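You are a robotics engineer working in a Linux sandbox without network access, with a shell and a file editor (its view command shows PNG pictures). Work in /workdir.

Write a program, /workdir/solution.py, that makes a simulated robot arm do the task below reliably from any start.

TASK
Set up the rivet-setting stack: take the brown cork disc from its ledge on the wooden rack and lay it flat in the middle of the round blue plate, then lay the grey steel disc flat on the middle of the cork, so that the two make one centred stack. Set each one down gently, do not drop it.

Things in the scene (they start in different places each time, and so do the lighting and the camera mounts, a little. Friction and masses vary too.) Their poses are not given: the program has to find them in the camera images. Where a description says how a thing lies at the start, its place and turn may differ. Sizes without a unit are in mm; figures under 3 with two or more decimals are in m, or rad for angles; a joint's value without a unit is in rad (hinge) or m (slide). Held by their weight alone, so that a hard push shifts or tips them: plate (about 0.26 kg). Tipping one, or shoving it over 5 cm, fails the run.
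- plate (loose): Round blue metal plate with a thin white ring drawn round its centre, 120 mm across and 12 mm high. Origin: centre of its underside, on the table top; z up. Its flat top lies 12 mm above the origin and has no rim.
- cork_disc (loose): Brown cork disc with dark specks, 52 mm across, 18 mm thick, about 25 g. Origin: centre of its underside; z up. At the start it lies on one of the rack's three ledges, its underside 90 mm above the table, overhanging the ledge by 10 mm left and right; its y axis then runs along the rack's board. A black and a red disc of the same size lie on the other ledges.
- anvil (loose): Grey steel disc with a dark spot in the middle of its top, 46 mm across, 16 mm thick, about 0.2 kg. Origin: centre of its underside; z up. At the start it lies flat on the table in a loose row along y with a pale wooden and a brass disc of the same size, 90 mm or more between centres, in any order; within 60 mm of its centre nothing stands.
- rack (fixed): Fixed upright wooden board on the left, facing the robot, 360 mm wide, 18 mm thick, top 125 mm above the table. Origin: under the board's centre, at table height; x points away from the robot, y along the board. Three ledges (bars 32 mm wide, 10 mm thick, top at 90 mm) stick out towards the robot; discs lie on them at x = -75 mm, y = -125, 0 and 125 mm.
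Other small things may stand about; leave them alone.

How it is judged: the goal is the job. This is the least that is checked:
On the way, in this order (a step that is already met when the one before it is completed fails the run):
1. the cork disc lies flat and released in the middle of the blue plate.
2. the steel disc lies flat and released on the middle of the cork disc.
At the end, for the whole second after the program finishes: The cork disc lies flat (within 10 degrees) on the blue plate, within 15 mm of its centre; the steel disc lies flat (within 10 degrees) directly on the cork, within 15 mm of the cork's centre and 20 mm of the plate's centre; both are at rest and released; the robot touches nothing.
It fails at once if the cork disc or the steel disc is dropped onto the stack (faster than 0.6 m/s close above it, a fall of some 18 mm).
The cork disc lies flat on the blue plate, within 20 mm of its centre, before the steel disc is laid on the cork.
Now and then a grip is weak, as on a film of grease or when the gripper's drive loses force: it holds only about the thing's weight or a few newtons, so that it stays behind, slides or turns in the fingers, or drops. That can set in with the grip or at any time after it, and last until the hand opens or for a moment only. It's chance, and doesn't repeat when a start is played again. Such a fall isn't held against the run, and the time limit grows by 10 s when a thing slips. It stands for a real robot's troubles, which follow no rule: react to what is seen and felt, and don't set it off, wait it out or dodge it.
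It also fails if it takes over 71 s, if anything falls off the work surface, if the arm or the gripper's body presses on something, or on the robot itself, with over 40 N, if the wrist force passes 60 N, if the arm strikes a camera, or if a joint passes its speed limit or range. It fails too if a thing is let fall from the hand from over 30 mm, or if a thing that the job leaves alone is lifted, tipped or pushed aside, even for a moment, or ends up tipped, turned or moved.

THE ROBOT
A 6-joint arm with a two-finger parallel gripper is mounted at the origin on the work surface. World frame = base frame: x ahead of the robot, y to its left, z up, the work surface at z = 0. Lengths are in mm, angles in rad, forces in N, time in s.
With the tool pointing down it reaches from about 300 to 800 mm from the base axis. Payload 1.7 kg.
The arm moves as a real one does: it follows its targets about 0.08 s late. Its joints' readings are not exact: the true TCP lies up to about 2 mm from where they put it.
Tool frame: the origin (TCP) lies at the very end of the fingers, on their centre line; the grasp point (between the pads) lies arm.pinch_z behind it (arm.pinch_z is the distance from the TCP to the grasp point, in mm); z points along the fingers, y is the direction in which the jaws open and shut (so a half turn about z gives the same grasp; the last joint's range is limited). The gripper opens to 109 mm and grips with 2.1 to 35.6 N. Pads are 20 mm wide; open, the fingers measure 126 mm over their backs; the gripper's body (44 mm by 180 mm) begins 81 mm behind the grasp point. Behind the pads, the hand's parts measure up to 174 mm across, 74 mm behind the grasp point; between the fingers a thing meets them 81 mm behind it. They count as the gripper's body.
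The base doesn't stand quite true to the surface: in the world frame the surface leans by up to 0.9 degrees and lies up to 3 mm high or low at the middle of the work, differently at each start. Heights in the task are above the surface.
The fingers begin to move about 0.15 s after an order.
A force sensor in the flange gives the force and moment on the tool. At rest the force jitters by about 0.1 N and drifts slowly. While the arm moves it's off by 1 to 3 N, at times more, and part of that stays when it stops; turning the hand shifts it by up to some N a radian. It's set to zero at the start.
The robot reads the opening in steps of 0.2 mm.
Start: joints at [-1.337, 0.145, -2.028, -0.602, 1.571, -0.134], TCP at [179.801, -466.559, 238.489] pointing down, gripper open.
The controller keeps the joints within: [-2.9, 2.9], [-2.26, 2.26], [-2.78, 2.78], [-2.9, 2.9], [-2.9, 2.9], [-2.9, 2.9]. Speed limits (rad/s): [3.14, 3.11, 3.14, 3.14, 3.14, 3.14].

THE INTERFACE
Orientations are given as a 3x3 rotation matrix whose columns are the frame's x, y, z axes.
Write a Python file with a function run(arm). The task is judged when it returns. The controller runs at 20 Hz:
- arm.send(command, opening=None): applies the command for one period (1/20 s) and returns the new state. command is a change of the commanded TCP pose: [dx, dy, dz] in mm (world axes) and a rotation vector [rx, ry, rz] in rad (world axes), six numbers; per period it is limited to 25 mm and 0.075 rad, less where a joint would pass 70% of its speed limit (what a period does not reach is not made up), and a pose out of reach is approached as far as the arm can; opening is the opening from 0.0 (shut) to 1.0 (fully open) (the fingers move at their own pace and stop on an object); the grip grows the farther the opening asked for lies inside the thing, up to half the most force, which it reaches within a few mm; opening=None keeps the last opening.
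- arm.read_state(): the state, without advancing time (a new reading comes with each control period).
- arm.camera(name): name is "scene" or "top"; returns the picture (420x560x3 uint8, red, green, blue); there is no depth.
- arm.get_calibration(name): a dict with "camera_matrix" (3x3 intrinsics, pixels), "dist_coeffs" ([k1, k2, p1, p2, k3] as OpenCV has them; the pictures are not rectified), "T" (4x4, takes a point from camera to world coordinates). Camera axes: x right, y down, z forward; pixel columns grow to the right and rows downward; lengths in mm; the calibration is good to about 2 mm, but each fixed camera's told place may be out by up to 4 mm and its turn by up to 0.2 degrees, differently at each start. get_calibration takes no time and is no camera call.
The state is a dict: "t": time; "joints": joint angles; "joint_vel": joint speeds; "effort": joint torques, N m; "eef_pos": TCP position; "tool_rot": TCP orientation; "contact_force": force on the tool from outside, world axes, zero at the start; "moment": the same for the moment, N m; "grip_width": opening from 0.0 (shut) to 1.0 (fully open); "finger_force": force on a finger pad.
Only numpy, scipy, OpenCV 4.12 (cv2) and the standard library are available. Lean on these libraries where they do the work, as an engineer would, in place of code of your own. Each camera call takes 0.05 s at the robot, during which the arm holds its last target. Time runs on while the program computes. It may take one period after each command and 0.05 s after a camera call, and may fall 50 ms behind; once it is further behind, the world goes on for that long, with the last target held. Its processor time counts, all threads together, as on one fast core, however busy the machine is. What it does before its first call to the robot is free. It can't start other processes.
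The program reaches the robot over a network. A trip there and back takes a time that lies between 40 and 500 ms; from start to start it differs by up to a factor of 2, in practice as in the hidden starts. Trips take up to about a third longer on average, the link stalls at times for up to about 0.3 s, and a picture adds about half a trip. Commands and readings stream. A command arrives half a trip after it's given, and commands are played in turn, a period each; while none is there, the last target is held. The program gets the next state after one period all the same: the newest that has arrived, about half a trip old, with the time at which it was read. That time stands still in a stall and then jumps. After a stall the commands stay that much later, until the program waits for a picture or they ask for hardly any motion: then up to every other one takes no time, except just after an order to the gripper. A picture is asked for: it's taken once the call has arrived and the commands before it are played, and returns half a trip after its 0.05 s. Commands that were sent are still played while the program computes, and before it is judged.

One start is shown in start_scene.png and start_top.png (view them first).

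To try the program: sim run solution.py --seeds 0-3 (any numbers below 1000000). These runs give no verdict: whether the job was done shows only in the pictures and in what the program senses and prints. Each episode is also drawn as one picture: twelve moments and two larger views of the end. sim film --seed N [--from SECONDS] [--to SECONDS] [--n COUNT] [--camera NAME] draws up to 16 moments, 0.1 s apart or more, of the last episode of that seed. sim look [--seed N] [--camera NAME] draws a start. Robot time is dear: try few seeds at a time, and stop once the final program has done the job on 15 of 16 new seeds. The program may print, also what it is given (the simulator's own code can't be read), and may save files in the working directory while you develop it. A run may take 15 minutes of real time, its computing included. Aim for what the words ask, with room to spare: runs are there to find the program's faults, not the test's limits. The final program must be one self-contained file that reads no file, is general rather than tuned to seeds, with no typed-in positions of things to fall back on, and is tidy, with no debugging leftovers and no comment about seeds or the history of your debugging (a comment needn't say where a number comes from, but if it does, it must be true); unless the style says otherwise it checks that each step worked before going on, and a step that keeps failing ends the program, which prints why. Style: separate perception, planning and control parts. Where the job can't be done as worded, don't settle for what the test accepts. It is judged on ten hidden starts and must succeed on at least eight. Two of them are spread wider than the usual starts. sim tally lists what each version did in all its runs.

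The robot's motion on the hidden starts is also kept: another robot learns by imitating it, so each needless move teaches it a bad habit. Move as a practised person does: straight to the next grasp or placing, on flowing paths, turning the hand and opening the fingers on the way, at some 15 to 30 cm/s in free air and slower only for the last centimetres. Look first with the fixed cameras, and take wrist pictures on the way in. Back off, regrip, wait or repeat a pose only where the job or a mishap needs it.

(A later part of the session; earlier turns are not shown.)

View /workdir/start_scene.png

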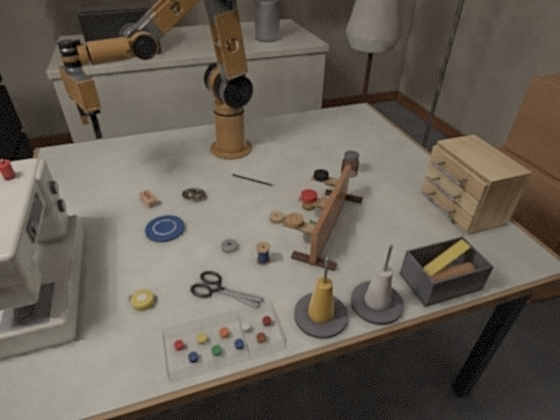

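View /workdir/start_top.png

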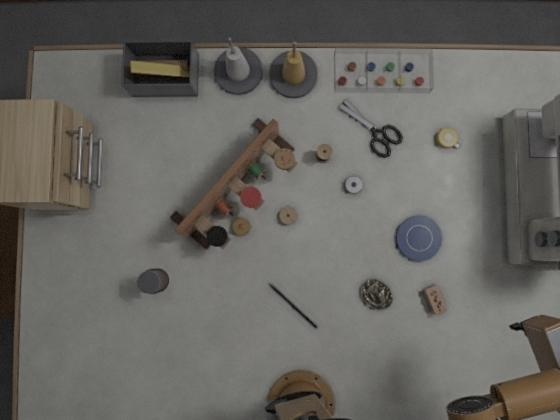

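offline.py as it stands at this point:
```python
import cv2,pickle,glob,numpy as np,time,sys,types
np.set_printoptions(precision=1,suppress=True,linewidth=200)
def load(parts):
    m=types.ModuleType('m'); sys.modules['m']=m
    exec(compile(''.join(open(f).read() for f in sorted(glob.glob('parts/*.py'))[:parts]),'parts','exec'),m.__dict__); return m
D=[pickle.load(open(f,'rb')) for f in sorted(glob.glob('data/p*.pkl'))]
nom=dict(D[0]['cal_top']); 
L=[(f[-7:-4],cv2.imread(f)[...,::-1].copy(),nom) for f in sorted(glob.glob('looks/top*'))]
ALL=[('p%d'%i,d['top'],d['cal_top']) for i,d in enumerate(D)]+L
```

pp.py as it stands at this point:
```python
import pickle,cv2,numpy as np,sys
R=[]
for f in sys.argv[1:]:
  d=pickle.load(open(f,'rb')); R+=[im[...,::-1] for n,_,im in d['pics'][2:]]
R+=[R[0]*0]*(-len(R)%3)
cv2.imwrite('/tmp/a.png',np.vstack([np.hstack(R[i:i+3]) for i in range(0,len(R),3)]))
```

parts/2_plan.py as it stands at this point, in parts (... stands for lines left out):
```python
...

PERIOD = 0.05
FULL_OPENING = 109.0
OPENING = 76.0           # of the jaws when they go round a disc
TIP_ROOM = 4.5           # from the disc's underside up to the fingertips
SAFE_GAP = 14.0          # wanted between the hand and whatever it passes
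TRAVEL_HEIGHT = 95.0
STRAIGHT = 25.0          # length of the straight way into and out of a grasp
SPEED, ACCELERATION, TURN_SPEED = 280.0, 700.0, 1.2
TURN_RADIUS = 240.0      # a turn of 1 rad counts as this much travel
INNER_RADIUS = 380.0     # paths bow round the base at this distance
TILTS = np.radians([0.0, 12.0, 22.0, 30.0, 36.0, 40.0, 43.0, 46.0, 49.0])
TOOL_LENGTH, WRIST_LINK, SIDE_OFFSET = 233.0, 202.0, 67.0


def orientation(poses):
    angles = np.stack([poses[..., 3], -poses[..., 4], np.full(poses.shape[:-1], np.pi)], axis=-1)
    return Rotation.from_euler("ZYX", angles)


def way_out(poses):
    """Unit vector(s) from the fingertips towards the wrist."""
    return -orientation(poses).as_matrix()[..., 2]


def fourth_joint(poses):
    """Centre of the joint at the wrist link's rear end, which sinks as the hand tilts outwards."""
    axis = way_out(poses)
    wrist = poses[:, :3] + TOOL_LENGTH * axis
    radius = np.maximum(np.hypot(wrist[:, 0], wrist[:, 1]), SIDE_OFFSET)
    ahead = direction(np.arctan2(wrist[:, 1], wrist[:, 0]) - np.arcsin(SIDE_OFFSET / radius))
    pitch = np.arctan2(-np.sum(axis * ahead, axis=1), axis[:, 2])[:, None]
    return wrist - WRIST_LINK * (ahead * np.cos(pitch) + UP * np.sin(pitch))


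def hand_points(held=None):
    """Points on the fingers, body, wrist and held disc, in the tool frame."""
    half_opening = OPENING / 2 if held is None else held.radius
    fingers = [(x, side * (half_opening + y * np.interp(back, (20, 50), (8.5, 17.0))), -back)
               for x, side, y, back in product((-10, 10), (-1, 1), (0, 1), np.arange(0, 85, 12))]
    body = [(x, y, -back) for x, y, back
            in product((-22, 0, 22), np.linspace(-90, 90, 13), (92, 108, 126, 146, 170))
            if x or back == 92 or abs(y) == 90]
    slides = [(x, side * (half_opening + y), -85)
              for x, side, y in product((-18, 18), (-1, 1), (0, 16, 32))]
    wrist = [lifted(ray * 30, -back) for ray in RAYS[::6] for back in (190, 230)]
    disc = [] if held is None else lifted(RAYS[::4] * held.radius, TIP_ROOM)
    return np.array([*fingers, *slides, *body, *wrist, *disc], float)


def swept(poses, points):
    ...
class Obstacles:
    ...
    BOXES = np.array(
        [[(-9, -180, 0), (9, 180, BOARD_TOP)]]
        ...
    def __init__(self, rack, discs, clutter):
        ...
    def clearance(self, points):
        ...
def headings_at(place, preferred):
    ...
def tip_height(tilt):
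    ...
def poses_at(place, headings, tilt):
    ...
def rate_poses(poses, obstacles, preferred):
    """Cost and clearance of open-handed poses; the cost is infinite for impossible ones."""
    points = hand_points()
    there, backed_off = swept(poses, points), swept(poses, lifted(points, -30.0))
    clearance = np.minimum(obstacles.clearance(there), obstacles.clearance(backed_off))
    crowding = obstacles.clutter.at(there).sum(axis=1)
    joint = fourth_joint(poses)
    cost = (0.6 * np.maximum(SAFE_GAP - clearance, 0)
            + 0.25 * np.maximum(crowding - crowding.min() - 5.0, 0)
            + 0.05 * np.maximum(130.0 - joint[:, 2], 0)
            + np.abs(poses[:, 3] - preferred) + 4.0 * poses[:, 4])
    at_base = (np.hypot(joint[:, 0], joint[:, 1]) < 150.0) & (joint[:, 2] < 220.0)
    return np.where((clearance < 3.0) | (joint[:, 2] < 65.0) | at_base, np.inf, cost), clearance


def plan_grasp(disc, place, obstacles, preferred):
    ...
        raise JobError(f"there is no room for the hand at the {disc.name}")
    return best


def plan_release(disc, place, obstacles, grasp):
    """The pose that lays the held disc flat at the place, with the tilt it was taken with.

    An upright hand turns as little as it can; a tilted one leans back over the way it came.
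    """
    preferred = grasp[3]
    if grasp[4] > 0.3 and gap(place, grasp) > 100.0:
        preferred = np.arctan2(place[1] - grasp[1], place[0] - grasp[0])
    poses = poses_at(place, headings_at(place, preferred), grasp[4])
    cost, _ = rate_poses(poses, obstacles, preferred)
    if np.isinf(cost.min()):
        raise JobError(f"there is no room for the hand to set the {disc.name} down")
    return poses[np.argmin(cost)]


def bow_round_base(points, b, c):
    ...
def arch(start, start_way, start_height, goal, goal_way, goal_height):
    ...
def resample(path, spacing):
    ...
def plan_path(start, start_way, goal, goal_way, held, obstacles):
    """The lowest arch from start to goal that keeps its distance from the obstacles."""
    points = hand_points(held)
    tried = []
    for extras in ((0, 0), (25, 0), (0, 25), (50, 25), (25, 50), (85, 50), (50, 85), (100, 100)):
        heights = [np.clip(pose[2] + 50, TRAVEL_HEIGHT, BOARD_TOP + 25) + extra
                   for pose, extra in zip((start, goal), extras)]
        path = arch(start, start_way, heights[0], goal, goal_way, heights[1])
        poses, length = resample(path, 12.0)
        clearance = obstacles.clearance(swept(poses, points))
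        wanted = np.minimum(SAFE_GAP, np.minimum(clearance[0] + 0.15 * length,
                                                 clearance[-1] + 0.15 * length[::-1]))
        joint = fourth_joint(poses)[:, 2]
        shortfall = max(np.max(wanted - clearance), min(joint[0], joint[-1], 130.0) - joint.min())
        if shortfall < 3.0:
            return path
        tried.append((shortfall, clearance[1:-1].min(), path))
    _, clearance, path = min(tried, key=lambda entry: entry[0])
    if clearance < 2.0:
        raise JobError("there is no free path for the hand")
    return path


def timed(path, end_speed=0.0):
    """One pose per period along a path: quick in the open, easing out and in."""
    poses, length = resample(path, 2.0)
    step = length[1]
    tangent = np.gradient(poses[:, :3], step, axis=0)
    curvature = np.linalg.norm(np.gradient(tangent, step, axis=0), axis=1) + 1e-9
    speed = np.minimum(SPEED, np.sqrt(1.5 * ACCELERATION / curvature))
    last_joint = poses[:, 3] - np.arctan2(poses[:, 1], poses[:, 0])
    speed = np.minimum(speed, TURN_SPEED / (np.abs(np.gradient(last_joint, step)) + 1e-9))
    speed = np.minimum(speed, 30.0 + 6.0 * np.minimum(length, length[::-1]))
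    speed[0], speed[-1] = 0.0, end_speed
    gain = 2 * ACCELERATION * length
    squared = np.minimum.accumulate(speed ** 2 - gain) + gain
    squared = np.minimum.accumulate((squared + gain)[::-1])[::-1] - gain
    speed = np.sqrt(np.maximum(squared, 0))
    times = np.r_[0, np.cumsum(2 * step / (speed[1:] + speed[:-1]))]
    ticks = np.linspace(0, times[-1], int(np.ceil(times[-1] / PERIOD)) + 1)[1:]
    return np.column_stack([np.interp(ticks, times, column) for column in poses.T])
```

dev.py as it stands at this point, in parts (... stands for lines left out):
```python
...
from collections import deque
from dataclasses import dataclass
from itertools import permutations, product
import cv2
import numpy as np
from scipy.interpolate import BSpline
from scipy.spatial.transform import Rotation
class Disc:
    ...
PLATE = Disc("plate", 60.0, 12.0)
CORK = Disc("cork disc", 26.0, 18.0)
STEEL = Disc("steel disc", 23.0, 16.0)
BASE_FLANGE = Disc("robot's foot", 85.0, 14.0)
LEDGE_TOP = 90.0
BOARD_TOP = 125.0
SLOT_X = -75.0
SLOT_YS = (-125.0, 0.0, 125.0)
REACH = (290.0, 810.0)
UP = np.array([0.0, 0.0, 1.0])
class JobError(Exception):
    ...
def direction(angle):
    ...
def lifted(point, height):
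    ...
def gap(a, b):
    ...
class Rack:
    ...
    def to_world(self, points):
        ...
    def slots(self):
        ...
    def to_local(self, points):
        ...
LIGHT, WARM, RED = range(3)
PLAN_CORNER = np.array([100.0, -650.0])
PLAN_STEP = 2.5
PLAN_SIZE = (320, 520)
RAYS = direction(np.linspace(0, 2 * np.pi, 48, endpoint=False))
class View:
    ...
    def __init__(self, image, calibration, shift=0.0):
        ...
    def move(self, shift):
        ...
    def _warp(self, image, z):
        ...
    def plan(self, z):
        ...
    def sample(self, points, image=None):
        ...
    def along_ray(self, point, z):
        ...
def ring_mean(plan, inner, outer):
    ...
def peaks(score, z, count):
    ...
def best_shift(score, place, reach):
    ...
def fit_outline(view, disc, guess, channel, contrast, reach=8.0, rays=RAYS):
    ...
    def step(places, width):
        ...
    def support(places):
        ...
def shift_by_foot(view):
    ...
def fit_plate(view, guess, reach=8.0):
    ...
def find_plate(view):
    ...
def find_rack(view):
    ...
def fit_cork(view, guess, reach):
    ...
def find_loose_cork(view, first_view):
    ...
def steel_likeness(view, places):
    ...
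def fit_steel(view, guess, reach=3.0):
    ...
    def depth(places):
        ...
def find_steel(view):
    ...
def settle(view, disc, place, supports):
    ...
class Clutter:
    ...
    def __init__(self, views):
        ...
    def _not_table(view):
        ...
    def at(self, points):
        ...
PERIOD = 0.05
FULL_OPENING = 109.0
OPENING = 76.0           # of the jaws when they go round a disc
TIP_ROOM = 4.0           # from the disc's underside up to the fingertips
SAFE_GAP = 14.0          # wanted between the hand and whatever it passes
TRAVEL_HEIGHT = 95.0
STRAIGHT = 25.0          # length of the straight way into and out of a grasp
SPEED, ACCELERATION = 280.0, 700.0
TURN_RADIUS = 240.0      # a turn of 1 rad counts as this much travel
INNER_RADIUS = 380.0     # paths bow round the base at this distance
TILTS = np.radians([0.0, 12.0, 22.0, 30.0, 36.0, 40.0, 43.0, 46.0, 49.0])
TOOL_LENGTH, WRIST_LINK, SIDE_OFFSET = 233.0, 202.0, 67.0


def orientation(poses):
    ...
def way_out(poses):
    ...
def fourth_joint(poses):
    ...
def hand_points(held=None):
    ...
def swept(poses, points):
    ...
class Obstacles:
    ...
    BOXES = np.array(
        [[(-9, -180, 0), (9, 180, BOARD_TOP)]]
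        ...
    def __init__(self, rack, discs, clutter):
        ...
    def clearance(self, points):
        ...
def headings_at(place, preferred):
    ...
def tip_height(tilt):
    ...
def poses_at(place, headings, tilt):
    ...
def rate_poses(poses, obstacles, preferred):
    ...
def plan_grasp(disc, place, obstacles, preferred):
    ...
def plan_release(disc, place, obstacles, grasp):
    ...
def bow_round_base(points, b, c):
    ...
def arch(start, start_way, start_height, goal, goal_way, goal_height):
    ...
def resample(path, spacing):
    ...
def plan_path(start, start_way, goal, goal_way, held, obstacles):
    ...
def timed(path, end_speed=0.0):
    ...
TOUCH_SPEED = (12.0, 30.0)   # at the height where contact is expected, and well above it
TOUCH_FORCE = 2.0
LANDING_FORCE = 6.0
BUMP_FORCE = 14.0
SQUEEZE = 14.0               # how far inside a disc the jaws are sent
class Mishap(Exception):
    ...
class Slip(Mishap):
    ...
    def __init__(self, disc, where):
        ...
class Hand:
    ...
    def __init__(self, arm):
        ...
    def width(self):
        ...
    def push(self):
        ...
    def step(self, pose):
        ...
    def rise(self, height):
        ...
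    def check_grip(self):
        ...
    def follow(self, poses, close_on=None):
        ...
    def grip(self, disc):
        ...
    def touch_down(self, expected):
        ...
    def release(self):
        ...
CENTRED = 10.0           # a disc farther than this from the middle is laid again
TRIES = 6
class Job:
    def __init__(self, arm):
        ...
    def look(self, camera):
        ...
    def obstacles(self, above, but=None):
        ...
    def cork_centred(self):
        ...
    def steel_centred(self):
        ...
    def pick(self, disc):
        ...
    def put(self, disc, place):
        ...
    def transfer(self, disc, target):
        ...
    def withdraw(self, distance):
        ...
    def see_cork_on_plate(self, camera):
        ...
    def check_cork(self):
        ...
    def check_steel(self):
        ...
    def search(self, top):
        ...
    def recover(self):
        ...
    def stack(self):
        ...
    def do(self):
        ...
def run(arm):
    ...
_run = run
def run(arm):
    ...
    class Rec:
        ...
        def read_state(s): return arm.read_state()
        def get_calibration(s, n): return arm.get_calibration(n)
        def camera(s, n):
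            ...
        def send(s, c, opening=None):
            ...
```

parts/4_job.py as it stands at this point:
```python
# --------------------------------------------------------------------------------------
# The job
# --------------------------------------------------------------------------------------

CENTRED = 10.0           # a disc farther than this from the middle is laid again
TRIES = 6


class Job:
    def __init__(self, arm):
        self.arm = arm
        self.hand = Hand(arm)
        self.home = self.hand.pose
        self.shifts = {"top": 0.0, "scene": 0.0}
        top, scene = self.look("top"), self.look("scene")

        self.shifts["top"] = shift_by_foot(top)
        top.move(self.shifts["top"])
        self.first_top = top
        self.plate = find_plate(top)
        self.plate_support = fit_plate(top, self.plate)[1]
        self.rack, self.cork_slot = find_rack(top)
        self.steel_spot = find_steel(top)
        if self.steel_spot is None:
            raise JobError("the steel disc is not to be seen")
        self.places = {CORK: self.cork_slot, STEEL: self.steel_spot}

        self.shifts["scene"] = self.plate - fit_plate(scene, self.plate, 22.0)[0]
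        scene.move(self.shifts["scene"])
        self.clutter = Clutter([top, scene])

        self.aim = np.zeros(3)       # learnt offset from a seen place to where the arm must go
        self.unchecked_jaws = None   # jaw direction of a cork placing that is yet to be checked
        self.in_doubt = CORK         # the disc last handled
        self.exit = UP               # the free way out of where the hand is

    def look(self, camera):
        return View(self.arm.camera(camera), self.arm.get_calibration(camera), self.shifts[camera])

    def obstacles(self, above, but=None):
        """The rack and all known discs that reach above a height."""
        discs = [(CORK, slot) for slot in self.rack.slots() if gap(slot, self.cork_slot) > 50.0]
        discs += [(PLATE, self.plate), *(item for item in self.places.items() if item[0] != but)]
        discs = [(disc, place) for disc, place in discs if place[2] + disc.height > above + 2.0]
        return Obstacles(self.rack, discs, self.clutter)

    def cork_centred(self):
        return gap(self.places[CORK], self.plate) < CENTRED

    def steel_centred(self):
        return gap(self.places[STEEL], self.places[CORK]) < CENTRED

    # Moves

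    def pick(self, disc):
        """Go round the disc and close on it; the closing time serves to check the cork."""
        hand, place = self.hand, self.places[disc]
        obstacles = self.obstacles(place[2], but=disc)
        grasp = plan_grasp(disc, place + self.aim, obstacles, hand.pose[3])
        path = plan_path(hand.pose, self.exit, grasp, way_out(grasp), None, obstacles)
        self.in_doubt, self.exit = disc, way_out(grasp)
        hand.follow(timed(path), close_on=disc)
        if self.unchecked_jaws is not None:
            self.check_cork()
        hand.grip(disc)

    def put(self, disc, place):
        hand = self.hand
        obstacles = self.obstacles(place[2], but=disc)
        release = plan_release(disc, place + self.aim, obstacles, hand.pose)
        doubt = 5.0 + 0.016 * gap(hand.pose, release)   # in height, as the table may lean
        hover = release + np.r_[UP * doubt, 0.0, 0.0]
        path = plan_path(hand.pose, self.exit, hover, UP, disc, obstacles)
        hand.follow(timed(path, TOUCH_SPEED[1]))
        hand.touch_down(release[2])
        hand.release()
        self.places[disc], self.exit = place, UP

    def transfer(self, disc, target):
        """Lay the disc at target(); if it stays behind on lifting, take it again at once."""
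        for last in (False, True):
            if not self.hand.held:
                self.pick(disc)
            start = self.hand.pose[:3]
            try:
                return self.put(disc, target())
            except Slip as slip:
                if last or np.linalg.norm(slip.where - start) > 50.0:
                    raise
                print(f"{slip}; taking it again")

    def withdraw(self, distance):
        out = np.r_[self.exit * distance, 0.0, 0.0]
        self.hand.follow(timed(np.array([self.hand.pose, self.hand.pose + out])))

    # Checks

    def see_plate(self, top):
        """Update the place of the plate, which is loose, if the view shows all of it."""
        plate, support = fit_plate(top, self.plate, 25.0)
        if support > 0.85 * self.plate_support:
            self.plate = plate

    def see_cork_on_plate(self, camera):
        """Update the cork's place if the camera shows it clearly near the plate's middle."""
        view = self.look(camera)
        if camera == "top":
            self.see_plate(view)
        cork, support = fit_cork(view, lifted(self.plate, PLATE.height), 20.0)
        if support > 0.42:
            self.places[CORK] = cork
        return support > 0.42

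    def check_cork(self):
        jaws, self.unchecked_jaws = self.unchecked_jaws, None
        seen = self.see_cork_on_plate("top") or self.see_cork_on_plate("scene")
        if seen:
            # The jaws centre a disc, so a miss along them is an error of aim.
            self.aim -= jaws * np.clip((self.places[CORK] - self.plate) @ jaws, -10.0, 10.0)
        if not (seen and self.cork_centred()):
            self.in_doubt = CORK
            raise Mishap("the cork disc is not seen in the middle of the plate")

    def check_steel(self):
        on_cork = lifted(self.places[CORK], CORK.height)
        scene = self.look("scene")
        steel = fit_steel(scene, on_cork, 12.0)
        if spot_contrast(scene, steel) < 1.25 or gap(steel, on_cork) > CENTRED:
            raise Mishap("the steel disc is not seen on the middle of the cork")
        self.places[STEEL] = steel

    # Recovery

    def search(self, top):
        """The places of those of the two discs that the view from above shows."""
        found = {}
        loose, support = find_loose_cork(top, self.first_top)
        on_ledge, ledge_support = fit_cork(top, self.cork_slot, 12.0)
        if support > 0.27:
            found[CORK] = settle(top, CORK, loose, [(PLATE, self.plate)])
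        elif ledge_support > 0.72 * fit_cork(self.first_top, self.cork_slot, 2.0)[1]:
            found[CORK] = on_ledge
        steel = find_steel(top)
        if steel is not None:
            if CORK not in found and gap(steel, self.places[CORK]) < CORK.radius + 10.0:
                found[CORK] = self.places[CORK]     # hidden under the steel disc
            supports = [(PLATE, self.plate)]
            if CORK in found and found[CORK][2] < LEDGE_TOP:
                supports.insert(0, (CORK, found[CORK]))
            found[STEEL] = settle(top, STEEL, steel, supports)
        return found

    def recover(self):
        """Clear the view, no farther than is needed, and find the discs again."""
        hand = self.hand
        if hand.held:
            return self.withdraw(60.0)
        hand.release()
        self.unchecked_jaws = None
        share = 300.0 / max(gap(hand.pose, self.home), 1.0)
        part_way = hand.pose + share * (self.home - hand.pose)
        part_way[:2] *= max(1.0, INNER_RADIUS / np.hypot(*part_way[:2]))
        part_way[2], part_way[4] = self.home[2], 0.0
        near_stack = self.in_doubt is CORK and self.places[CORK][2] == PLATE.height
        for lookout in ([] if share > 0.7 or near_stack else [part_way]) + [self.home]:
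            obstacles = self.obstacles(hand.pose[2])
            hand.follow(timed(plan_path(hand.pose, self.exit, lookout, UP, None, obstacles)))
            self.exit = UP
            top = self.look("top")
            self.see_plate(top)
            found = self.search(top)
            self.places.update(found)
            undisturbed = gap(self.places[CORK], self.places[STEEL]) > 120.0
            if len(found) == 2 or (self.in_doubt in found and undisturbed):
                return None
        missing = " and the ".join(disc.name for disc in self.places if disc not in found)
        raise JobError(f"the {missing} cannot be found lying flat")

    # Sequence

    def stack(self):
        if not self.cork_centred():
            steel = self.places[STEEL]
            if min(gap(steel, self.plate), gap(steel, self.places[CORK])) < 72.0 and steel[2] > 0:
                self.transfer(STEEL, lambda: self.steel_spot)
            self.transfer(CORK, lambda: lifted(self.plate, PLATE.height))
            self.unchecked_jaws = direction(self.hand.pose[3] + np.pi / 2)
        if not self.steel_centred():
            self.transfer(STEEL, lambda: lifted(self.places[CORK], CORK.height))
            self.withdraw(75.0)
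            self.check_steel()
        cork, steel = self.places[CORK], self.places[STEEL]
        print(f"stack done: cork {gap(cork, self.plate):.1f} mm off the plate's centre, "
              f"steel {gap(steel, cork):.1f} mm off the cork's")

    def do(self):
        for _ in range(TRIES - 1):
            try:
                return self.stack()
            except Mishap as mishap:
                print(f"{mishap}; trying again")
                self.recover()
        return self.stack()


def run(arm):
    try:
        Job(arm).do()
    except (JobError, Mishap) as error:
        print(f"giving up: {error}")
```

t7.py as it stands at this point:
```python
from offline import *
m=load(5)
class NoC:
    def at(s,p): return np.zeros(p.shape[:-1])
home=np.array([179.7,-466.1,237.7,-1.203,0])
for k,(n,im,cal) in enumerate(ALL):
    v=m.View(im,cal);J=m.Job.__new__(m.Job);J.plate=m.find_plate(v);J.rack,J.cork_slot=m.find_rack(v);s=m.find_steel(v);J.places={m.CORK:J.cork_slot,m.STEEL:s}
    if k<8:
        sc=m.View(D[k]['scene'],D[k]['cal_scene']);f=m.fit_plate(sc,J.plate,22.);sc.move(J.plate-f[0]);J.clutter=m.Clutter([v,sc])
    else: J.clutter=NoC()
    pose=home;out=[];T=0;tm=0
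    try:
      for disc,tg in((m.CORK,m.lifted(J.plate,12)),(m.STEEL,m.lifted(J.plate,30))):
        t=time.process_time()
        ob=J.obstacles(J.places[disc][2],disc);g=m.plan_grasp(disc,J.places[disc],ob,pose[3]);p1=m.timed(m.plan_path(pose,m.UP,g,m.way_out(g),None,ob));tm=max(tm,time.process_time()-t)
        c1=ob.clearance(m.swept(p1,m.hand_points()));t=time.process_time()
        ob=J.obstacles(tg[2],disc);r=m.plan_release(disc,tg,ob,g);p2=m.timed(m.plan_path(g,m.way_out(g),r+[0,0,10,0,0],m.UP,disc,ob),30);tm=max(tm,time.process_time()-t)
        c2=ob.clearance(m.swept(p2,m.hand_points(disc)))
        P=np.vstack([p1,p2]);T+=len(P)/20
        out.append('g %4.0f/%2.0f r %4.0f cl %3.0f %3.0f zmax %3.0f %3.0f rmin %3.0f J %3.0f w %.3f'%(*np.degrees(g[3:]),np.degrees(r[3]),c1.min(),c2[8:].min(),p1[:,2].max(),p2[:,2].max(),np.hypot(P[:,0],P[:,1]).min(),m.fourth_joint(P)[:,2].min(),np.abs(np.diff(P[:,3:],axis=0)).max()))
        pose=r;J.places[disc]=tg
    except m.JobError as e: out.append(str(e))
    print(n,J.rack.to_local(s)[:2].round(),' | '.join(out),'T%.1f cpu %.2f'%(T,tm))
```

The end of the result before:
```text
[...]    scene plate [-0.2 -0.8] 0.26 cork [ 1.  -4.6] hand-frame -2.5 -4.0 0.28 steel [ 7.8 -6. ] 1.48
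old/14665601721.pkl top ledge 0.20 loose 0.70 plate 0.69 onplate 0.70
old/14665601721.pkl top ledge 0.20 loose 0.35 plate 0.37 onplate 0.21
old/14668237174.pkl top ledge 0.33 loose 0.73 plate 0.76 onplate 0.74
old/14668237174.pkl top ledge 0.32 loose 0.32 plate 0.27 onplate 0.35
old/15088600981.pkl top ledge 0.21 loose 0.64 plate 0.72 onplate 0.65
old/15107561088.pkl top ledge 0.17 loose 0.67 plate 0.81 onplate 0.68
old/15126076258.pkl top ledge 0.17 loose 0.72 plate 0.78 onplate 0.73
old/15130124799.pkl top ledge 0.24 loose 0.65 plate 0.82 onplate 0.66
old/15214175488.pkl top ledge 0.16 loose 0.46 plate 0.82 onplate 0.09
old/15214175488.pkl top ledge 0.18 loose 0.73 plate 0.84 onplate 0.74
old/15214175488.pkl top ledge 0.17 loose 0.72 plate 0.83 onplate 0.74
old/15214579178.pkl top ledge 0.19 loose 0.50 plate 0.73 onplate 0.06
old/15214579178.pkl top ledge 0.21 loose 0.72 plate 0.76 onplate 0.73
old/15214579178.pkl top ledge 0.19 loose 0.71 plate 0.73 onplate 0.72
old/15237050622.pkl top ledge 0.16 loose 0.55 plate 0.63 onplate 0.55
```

```bash
cd /workdir; cat > sub.py <<'E'
def sub(p,*prs):
    s=open(p).read()
    for a,b in prs:
        assert a in s,a
        s=s.replace(a,b)
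    open(p,'w').write(s)
E
python3 - <<'E'
from sub import sub
s=open('parts/2_plan.py').read()
old=s[s.index('def fourth_joint'):s.index('def hand_points')]
sub('parts/2_plan.py',(old,'''def posture(poses):
    """Joint angles (the last one roughly) and the centre of the fourth joint for each pose.

    That joint, at the rear of the wrist link, sinks towards the table as the hand tilts outwards.
    """
    axis = way_out(poses)
    wrist = poses[:, :3] + TOOL_LENGTH * axis
    radius = np.maximum(np.hypot(wrist[:, 0], wrist[:, 1]), SIDE_OFFSET)
    q1 = np.arctan2(wrist[:, 1], wrist[:, 0]) - np.arcsin(SIDE_OFFSET / radius)
    ahead = direction(q1)
    pitch = np.arctan2(-np.sum(axis * ahead, axis=1), axis[:, 2])
    fourth = wrist - WRIST_LINK * (ahead * np.cos(pitch)[:, None] + np.outer(np.sin(pitch), UP))
    out, up = np.sum(fourth * ahead, axis=1), fourth[:, 2] - SHOULDER_HEIGHT
    elbow = (out ** 2 + up ** 2 - UPPER_ARM ** 2 - FOREARM ** 2) / (2 * UPPER_ARM * FOREARM)
    q3 = -np.arccos(np.clip(elbow, -1, 1))
    q2 = np.arctan2(out, up) + np.arctan2(FOREARM * np.sin(q3), UPPER_ARM + FOREARM * np.cos(q3))
    q4 = np.pi / 2 - pitch - q2 + q3
    q5 = np.arccos(np.sum(axis * np.cross(ahead, UP), axis=1))
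    return np.column_stack([q1, q2, q3, q4, q5, q1 - poses[:, 3]]), fourth


'''),
("TOOL_LENGTH, WRIST_LINK, SIDE_OFFSET = 233.0, 202.0, 67.0","""SHOULDER_HEIGHT, UPPER_ARM, FOREARM = 278.0, 360.0, 290.0
WRIST_LINK, TOOL_LENGTH, SIDE_OFFSET = 202.0, 233.0, 67.0
JOINT_RANGES = np.array([2.9, 2.26, 2.78, 2.9, 2.9, 2.9]) - 0.06"""),
("SPEED, ACCELERATION, TURN_SPEED = 280.0, 700.0, 1.2","SPEED, ACCELERATION = 280.0, 700.0\nJOINT_SPEED = 1.4"),
("    joint = fourth_joint(poses)\n    cost","    angles, joint = posture(poses)\n    cost"),
('''    return np.where((clearance < 3.0) | (joint[:, 2] < 65.0) | at_base, np.inf, cost), clearance''',
'''    out_of_range = (np.abs(angles) > JOINT_RANGES).any(axis=1)
    impossible = (clearance < 3.0) | (joint[:, 2] < 65.0) | at_base | out_of_range
    return np.where(impossible, np.inf, cost), clearance'''),
('''        joint = fourth_joint(poses)[:, 2]
        shortfall = max(np.max(wanted - clearance), min(joint[0], joint[-1], 130.0) - joint.min())
''','''        angles, joint = posture(poses)
        if (np.abs(angles) > JOINT_RANGES + 0.04).any():
            continue
        sag = min(joint[0, 2], joint[-1, 2], 130.0) - joint[:, 2].min()
        shortfall = max(np.max(wanted - clearance), sag)
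'''),
('''        tried.append((shortfall, clearance[1:-1].min(), path))
    _, clearance, path = min(tried, key=lambda entry: entry[0])
    if clearance < 2.0:
        raise JobError("there is no free path for the hand")
    return path
''','''        if clearance[1:-1].min() > 2.0 and joint[:, 2].min() > 60.0:
            tight.append((shortfall, path))
    if not tight:
        raise JobError("there is no free path for the hand")
    return min(tight, key=lambda entry: entry[0])[1]
'''),("    tried = []","    tight = []"),
('''    last_joint = poses[:, 3] - np.arctan2(poses[:, 1], poses[:, 0])
    speed = np.minimum(speed, TURN_SPEED / (np.abs(np.gradient(last_joint, step)) + 1e-9))
''','''    joint_rate = np.abs(np.gradient(posture(poses)[0], step, axis=0)).max(axis=1) + 1e-9
    speed = np.minimum(speed, JOINT_SPEED / joint_rate)
'''))
sub('parts/4_job.py',("support > 0.42","support > 0.45"),("def search(self, top):","def search(self, top, least_support):"),("if support > 0.27:","if support > least_support:"),
("self.search(top)","self.search(top, 0.22 if lookout is self.home else 0.4)"))
E
cat > t13.py <<'E'
from offline import *
m=load(5);np.set_printoptions(precision=3)
for f in ('logs/15391470192.pkl','old/15088600981.pkl'):
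    S=[s for _,_,s in pickle.load(open(f,'rb'))['log']]
    P=np.array([np.r_[s['eef_pos'],np.arctan2(s['tool_rot'][1,1],s['tool_rot'][0,1])+np.pi/2,np.arcsin(s['tool_rot'][2,0])] for s in S]);P[:,3]=(P[:,3]+np.pi)%(2*np.pi)-np.pi
    Q=np.array([s['joints'] for s in S]);print(np.abs(m.posture(P)[0]-Q).max(0),Q.min(0));i=Q[:,3].argmin();print(S[i]['t'],P[i],m.posture(P)[1][i])
E
python3 t13.py; sed -i 's/m.fourth_joint(P)/m.posture(P)[1]/' t7.py;  python3 t7.py | grep -E '^(p|121|137|134|101)|there|reach'
cat > t14.py <<'E'
from offline import *
m=load(5)
class NoC:
    def at(s,p): return np.zeros(p.shape[:-1])
rng=np.random.default_rng(0);res={}
R=[]
for n,im,cal in ALL:
    v=m.View(im,cal);R.append((*m.find_rack(v),m.find_plate(v),m.find_steel(v)))
home=np.array([179.7,-466.1,237.7,-1.203,0])
for k in range(1500):
    J=m.Job.__new__(m.Job);J.rack,J.cork_slot=R[rng.integers(56)][:2];J.plate=R[rng.integers(56)][2];s=R[rng.integers(56)][3]+np.r_[rng.normal(0,20,2),0];J.clutter=NoC()
    l=J.rack.to_local(s)
    if (l[0]>-69 and abs(l[1])<240) or m.gap(s,J.plate)<120 or (l[0]>-127 and abs(abs(l[1])-165)<60):continue
    J.places={m.CORK:J.cork_slot,m.STEEL:s};pose=home
    try:
      for disc,tg in((m.CORK,m.lifted(J.plate,12)),(m.STEEL,m.lifted(J.plate,30))):
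        ob=J.obstacles(J.places[disc][2],disc);g=m.plan_grasp(disc,J.places[disc],ob,pose[3]);p1=m.plan_path(pose,m.UP,g,m.way_out(g),None,ob)
        ob=J.obstacles(tg[2],disc);r=m.plan_release(disc,tg,ob,g);p2=m.plan_path(g,m.way_out(g),r+[0,0,10,0,0],m.UP,disc,ob);pose=r;J.places[disc]=tg
      key='tilt %.0f'%np.degrees(g[4])
    except m.JobError as e: key=str(e);print(key,l[:2],s[:2],np.degrees(J.rack.yaw).round())
    res[key]=res.get(key,0)+1
print(res)
E
python3 t14.py
```

```text
[0.013 0.01  0.019 0.029 1.398 0.139] [-1.337  0.038 -2.495 -2.731  0.872 -1.133]
13.2083 [506.639 -28.85   94.57    0.024   0.688] [205.925  11.058 149.992]
[0.014 0.011 0.026 0.031 1.6   0.188] [-1.337 -0.095 -2.469 -2.32   1.571 -2.001]
14.1167 [533.341 144.936  45.187   0.956   0.797] [256.29   33.124 121.567]
p0 [-202. -130.] g   59/ 0 r   53 cl  22  36 zmax 238 137 rmin 396 J 260 w 0.042 | g   53/ 0 r   53 cl   6  80 zmax  95  95 rmin 523 J 237 w 0.000 T10.2 cpu 0.01
p1 [-184.  -40.] g   46/ 0 r   22 cl  22  35 zmax 238 136 rmin 427 J 260 w 0.043 | g   22/ 0 r   22 cl   6  51 zmax  95  95 rmin 451 J 237 w 0.000 T10.2 cpu 0.01
p2 [-144.   -8.] g   39/ 0 r   39 cl  22  36 zmax 238 139 rmin 380 J 260 w 0.039 | g   39/ 0 r   39 cl   6  26 zmax  95  95 rmin 440 J 238 w 0.000 T13.1 cpu 0.01
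p3 [-286. -114.] g   23/ 0 r   23 cl  21  22 zmax 238 140 rmin 380 J 260 w 0.032 | g   23/ 0 r   23 cl   6 157 zmax  95  95 rmin 427 J 238 w 0.000 T12.7 cpu 0.01
p4 [-228. -112.] g   44/ 0 r   26 cl  22  36 zmax 238 138 rmin 393 J 260 w 0.042 | g   26/ 0 r   14 cl   6  92 zmax  95  95 rmin 505 J 237 w 0.015 T10.7 cpu 0.01
p5 [-135. -219.] g   23/ 0 r   23 cl  22  36 zmax 238 138 rmin 385 J 260 w 0.036 | g   29/ 0 r   29 cl   6  46 zmax  95  95 rmin 523 J 238 w 0.006 T11.2 cpu 0.01
p6 [-346. -199.] g   41/ 0 r   41 cl  22  36 zmax 238 139 rmin 395 J 260 w 0.037 | g   41/ 0 r   41 cl   6 224 zmax  95  95 rmin 542 J 237 w 0.000 T11.2 cpu 0.01
p7 [-267. -137.] g   39/ 0 r   39 cl  21  35 zmax 238 136 rmin 421 J 260 w 0.039 | g   45/ 0 r   39 cl   6 142 zmax  95  95 rmin 421 J 237 w 0.015 T9.2 cpu 0.01
101 [-100. -222.] g   18/ 0 r   18 cl  20  19 zmax 238 161 rmin 380 J 260 w 0.032 | g   54/ 0 r   54 cl   6  45 zmax  95  95 rmin 525 J 237 w 0.038 T11.2 cpu 0.01
121 [-67. -68.] g   54/ 0 r   54 cl  22  36 zmax 238 139 rmin 380 J 260 w 0.042 | there is no free path for the hand T7.1 cpu 0.02
134 [-120. -185.] g   39/ 0 r   39 cl  21  22 zmax 238 140 rmin 380 J 260 w 0.036 | g   75/ 0 r   75 cl   6  29 zmax  95  95 rmin 544 J 237 w 0.031 T12.2 cpu 0.01
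137 [-98. -72.] g   46/ 0 r   46 cl  22  36 zmax 238 138 rmin 394 J 260 w 0.040 | g   46/30 r  -85 cl   6  17 zmax  95  98 rmin 527 J 125 w 0.051 T13.1 cpu 0.01
there is no free path for the hand [-88.8   3.5] [486.4 221. ] 27.0
there is no free path for the hand [-81.5  42.9] [449.  242.7] 71.0
there is no free path for the hand [-72.3  -8.7] [475.9 143.7] 35.0
there is no free path for the hand [-76.2  34.1] [508.3 150.1] 44.0
there is no free path for the hand [-77.5 -90.6] [556.4 168. ] 54.0
there is no free path for the hand [-69.7  41.4] [495.6 216.9] 62.0
there is no free path for the hand [-88.5  78.5] [412.6 257.6] 54.0
there is no free path for the hand [-75.2 -25.8] [484.2 167.6] 22.0
there is no free path for the hand [-69.5  -4.9] [564.3 207.3] 40.0
there is no free path for the hand [-82.8 -98.3] [518.  64.] 35.0
there is no free path for the hand [-74.9 -49.1] [496.2 193.7] 39.0
there is no free path for the hand [-82.6 -62.3] [497.8  93.7] 35.0
there is no free path for the hand [-78.8  35.3] [527.  195.5] 53.0
there is no free path for the hand [-93.6  66.8] [493.1 202.8] 53.0
{'tilt 0': 1278, 'tilt 36': 6, 'tilt 12': 44, 'there is no free path for the hand': 14, 'tilt 30': 15, 'tilt 22': 24}
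```

```bash
cd /workdir; python3 - <<'E'
from sub import sub
sub('parts/2_plan.py',
("np.cross(ahead, UP)","np.cross(UP, ahead)"),
('''a tilted one leans back over the way it came.
    """
    preferred = grasp[3]
    if grasp[4] > 0.3 and gap(place, grasp) > 100.0:
        preferred = np.arctan2(place[1] - grasp[1], place[0] - grasp[0])
''','''a tilted one swings round with the arm.
    """
    preferred = grasp[3]
    if grasp[4] > 0.0:
        preferred += np.arctan2(place[1], place[0]) - np.arctan2(grasp[1], grasp[0])
'''),
('''def hand_points''','''def strained(angles, fourth):
    """Whether a posture nears a joint's limit, or its wrist link nears the table or the base."""
    at_base = (np.hypot(fourth[:, 0], fourth[:, 1]) < 150.0) & (fourth[:, 2] < 220.0)
    return (np.abs(angles) > JOINT_RANGES).any(axis=1) | (fourth[:, 2] < 65.0) | at_base


def hand_points'''),
('''    at_base = (np.hypot(joint[:, 0], joint[:, 1]) < 150.0) & (joint[:, 2] < 220.0)
    out_of_range = (np.abs(angles) > JOINT_RANGES).any(axis=1)
    impossible = (clearance < 3.0) | (joint[:, 2] < 65.0) | at_base | out_of_range
    return np.where(impossible, np.inf, cost), clearance''','''    return np.where((clearance < 3.0) | strained(angles, joint), np.inf, cost), clearance'''),
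("        if (np.abs(angles) > JOINT_RANGES + 0.04).any():","        if strained(angles, joint).any():"),
(" and joint[:, 2].min() > 60.0",""))
E
python3 t13.py;  python3 t7.py | grep -E '^(121|137)|there|reach'; python3 t14.py
```

```text
[0.013 0.01  0.019 0.029 0.011 0.139] [-1.337  0.038 -2.495 -2.731  0.872 -1.133]
13.2083 [506.639 -28.85   94.57    0.024   0.688] [205.925  11.058 149.992]
[0.014 0.011 0.026 0.031 0.007 0.188] [-1.337 -0.095 -2.469 -2.32   1.571 -2.001]
14.1167 [533.341 144.936  45.187   0.956   0.797] [256.29   33.124 121.567]
121 [-67. -68.] g   54/ 0 r   54 cl  22  36 zmax 238 139 rmin 380 J 260 w 0.042 | g   54/46 r   20 cl   4  11 zmax  95  99 rmin 502 J  70 w 0.029 T12.9 cpu 0.03
137 [-98. -72.] g   46/ 0 r   46 cl  22  36 zmax 238 138 rmin 394 J 260 w 0.040 | g   46/30 r    1 cl   6  17 zmax  95  98 rmin 527 J 125 w 0.031 T12.2 cpu 0.01
there is no free path for the hand [-72.3  -8.7] [475.9 143.7] 35.0
there is no free path for the hand [-121.1  -89. ] [462.9  84.9] 18.0
there is no free path for the hand [-88.5  78.5] [412.6 257.6] 54.0
there is no free path for the hand [-114.8  -13.1] [455.9 254. ] 23.0
there is no free path for the hand [-75.2 -25.8] [484.2 167.6] 22.0
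there is no free path for the hand [-69.5  -4.9] [564.3 207.3] 40.0
there is no free path for the hand [-74.9 -49.1] [496.2 193.7] 39.0
there is no free path for the hand [-82.6 -62.3] [497.8  93.7] 35.0
there is no free path for the hand [-91.  -89.2] [493.8 102.9] 22.0
{'tilt 0': 1278, 'tilt 36': 7, 'tilt 12': 44, 'tilt 30': 15, 'tilt 43': 2, 'there is no free path for the hand': 9, 'tilt 22': 22, 'tilt 46': 2, 'tilt 49': 2}
```

```bash
cd /workdir; python3 - <<'E'
s=open('t14.py').read()
s=s.replace("print(key,l[:2],s[:2],np.degrees(J.rack.yaw).round())","""print(key,l[:2],s[:2],J.plate[:2],np.degrees(g[3:]),np.degrees(r[3]),'leg2' if ob.discs[-1][1][2]==12 and len(ob.discs)==3 and 0 else '',[(np.degrees(a[:,3]).min().round(),np.hypot(j[:,0],j[:,1]).min().round(),j[:,2].min().round()) for P in (g[None],r[None],m.arch(pose,m.UP,95,g,m.way_out(g),95),m.arch(g,m.way_out(g),95,r,m.UP,95)) for a,j in [m.posture(P)]])""")
open('t15.py','w').write(s)
E
python3 t15.py | sed 's/np.float64//g'
```

```text
there is no free path for the hand [-72.3  -8.7] [475.9 143.7] [ 473.6 -268.3] [40.6 36. ] -5.87295054971519  [((-152.0), (206.0), (102.0)), ((-138.0), (252.0), (129.0)), ((-156.0), (159.0), (102.0)), ((-156.0), (153.0), (102.0))]
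there is no free path for the hand [-121.1  -89. ] [462.9  84.9] [ 417.2 -175.6] [17.7 22. ] -15.5638507531977  [((-141.0), (203.0), (151.0)), ((-143.0), (186.0), (182.0)), ((-141.0), (170.0), (151.0)), ((-143.0), (160.0), (151.0))]
there is no free path for the hand [-88.5  78.5] [412.6 257.6] [ 506.7 -420.2] [54.4 36. ] 54.35068241583831  [((-155.0), (195.0), (101.0)), ((-56.0), (458.0), (249.0)), ((-162.0), (137.0), (101.0)), ((-162.0), (137.0), (101.0))]
there is no free path for the hand [-114.8  -13.1] [455.9 254. ] [ 385.1 -254.9] [23.4 22. ] -39.21816288854887  [((-129.0), (254.0), (148.0)), ((-141.0), (195.0), (178.0)), ((-129.0), (168.0), (148.0)), ((-152.0), (142.0), (148.0))]
there is no free path for the hand [-75.2 -25.8] [484.2 167.6] [ 526.4 -234.2] [-1.6 36. ] 22.368969234643508  [((-153.0), (228.0), (83.0)), ((-69.0), (376.0), (249.0)), ((-163.0), (168.0), (83.0)), ((-163.0), (168.0), (83.0))]
there is no free path for the hand [-69.5  -4.9] [564.3 207.3] [ 498.6 -238.9] [52.4 36. ] 6.4492347304244  [((-122.0), (314.0), (110.0)), ((-130.0), (266.0), (142.0)), ((-122.0), (257.0), (110.0)), ((-133.0), (226.0), (110.0))]
there is no free path for the hand [-74.9 -49.1] [496.2 193.7] [ 417.2 -175.6] [38.6 40. ] 12.332214474544793  [((-152.0), (234.0), (72.0)), ((-157.0), (164.0), (141.0)), ((-161.0), (160.0), (72.0)), ((-172.0), (135.0), (72.0))]
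there is no free path for the hand [-82.6 -62.3] [497.8  93.7] [ 385.1 -254.9] [34.6 43. ] 34.59400149323234  [((-158.0), (207.0), (68.0)), ((-89.0), (264.0), (249.0)), ((-167.0), (142.0), (68.0)), ((-167.0), (142.0), (68.0))]
there is no free path for the hand [-91.  -89.2] [493.8 102.9] [ 584.5 -172.5] [22.4 36. ] 22.368969234643508  [((-156.0), (210.0), (86.0)), ((-64.0), (409.0), (249.0)), ((-163.0), (170.0), (86.0)), ((-163.0), (170.0), (86.0))]
{'tilt 0': 1278, 'tilt 36': 7, 'tilt 12': 44, 'tilt 30': 15, 'tilt 43': 2, 'there is no free path for the hand': 9, 'tilt 22': 22, 'tilt 46': 2, 'tilt 49': 2}
```

```bash
cd /workdir; python3 - <<'E'
from sub import sub
sub('parts/2_plan.py',
("    for extras in ((0, 0), (25, 0), (0, 25), (50, 25), (25, 50), (85, 50), (50, 85), (100, 100)):","    for extras in ARCH_RAISES:"),
("STRAIGHT = 25.0","""ARCH_RAISES = ((0, 0), (25, 0), (0, 25), (50, 25), (25, 50), (85, 50), (50, 85), (100, 100),
               (-20, 0), (0, -20), (-20, -20))      # of a path's two corners, tried in turn
STRAIGHT = 25.0"""),
("swept(poses, lifted(points, -30.0))","swept(poses, lifted(points, -45.0))"),
("1]) < 150.0)","1]) < 140.0)"))
E
python3 t14.py; python3 t7.py | grep -E '^(121|137)|there|reach'
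mk(){ (cat parts/*.py wrap.py; echo "INJECT=$1") > dev.py; }; mv logs/* old/
mk "{2:370}"; sim run dev.py --seeds 0| grep -v drawn;  mk "{2:300}"; sim run dev.py --seeds 3| grep -v drawn; mk "{1:40,3:190}"; sim run dev.py --seeds 1| grep -v drawn;  mk "{1:400}"; sim run dev.py --seeds 7| grep -v drawn; python3 pp.py logs/*
```

View /tmp/a.png

```text
there is no free path for the hand [-88.5  78.5] [412.6 257.6] 54.0
there is no free path for the hand [-114.8  -13.1] [455.9 254. ] 23.0
there is no free path for the hand [-75.2 -25.8] [484.2 167.6] 22.0
there is no free path for the hand [-74.9 -49.1] [496.2 193.7] 39.0
there is no free path for the hand [-82.6 -62.3] [497.8  93.7] 35.0
there is no free path for the hand [-91.  -89.2] [493.8 102.9] 22.0
{'tilt 0': 1278, 'tilt 36': 9, 'tilt 12': 44, 'tilt 30': 15, 'tilt 43': 2, 'tilt 22': 23, 'tilt 46': 2, 'tilt 49': 2, 'there is no free path for the hand': 6}
121 [-67. -68.] g   54/ 0 r   54 cl  22  36 zmax 238 139 rmin 380 J 260 w 0.042 | g   54/46 r   20 cl   4  11 zmax  95  99 rmin 502 J  70 w 0.029 T12.9 cpu 0.03
137 [-98. -72.] g   46/ 0 r   46 cl  22  36 zmax 238 138 rmin 394 J 260 w 0.040 | g   46/30 r    1 cl   6  17 zmax  95  98 rmin 527 J 125 w 0.031 T12.2 cpu 0.01
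seed 0: ran (31.82 s, 0.15 s of it while the program computed)
  peaks (forces smoothed over 0.04 s; joint_speed as a share of its limit): {'wrist_N': 16.23, 'joint_speed': 0.35}
  printed:
    the steel disc slipped out of the fingers; trying again
    stack done: cork 5.1 mm off the plate's centre, steel 3.8 mm off the cork's
    /workdir/logs/15741331027.pkl
1 run
seed 3: ran (23.94 s, 0.16 s of it while the program computed)
  peaks (forces smoothed over 0.04 s; joint_speed as a share of its limit): {'wrist_N': 14.05, 'joint_speed': 0.3}
  printed:
    the steel disc slipped out of the fingers; trying again
    stack done: cork 3.8 mm off the plate's centre, steel 1.1 mm off the cork's
    /workdir/logs/15762052623.pkl
1 run
seed 1: ran (23.67 s, 0.26 s of it while the program computed)
  peaks (forces smoothed over 0.04 s; joint_speed as a share of its limit): {'wrist_N': 12.17, 'joint_speed': 0.23}
  printed:
    the cork disc slipped out of the fingers; trying again
    the steel disc slipped out of the fingers; trying again
    giving up: the steel disc cannot be found lying flat
    /workdir/logs/15781614619.pkl
1 run
seed 7: ran (16.23 s, 0.08 s of it while the program computed)
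  peaks (forces smoothed over 0.04 s; joint_speed as a share of its limit): {'wrist_N': 18.95, 'joint_speed': 0.33}
  printed:
    stack done: cork 3.7 mm off the plate's centre, steel 0.6 mm off the cork's
    /workdir/logs/15797384646.pkl
1 run
```

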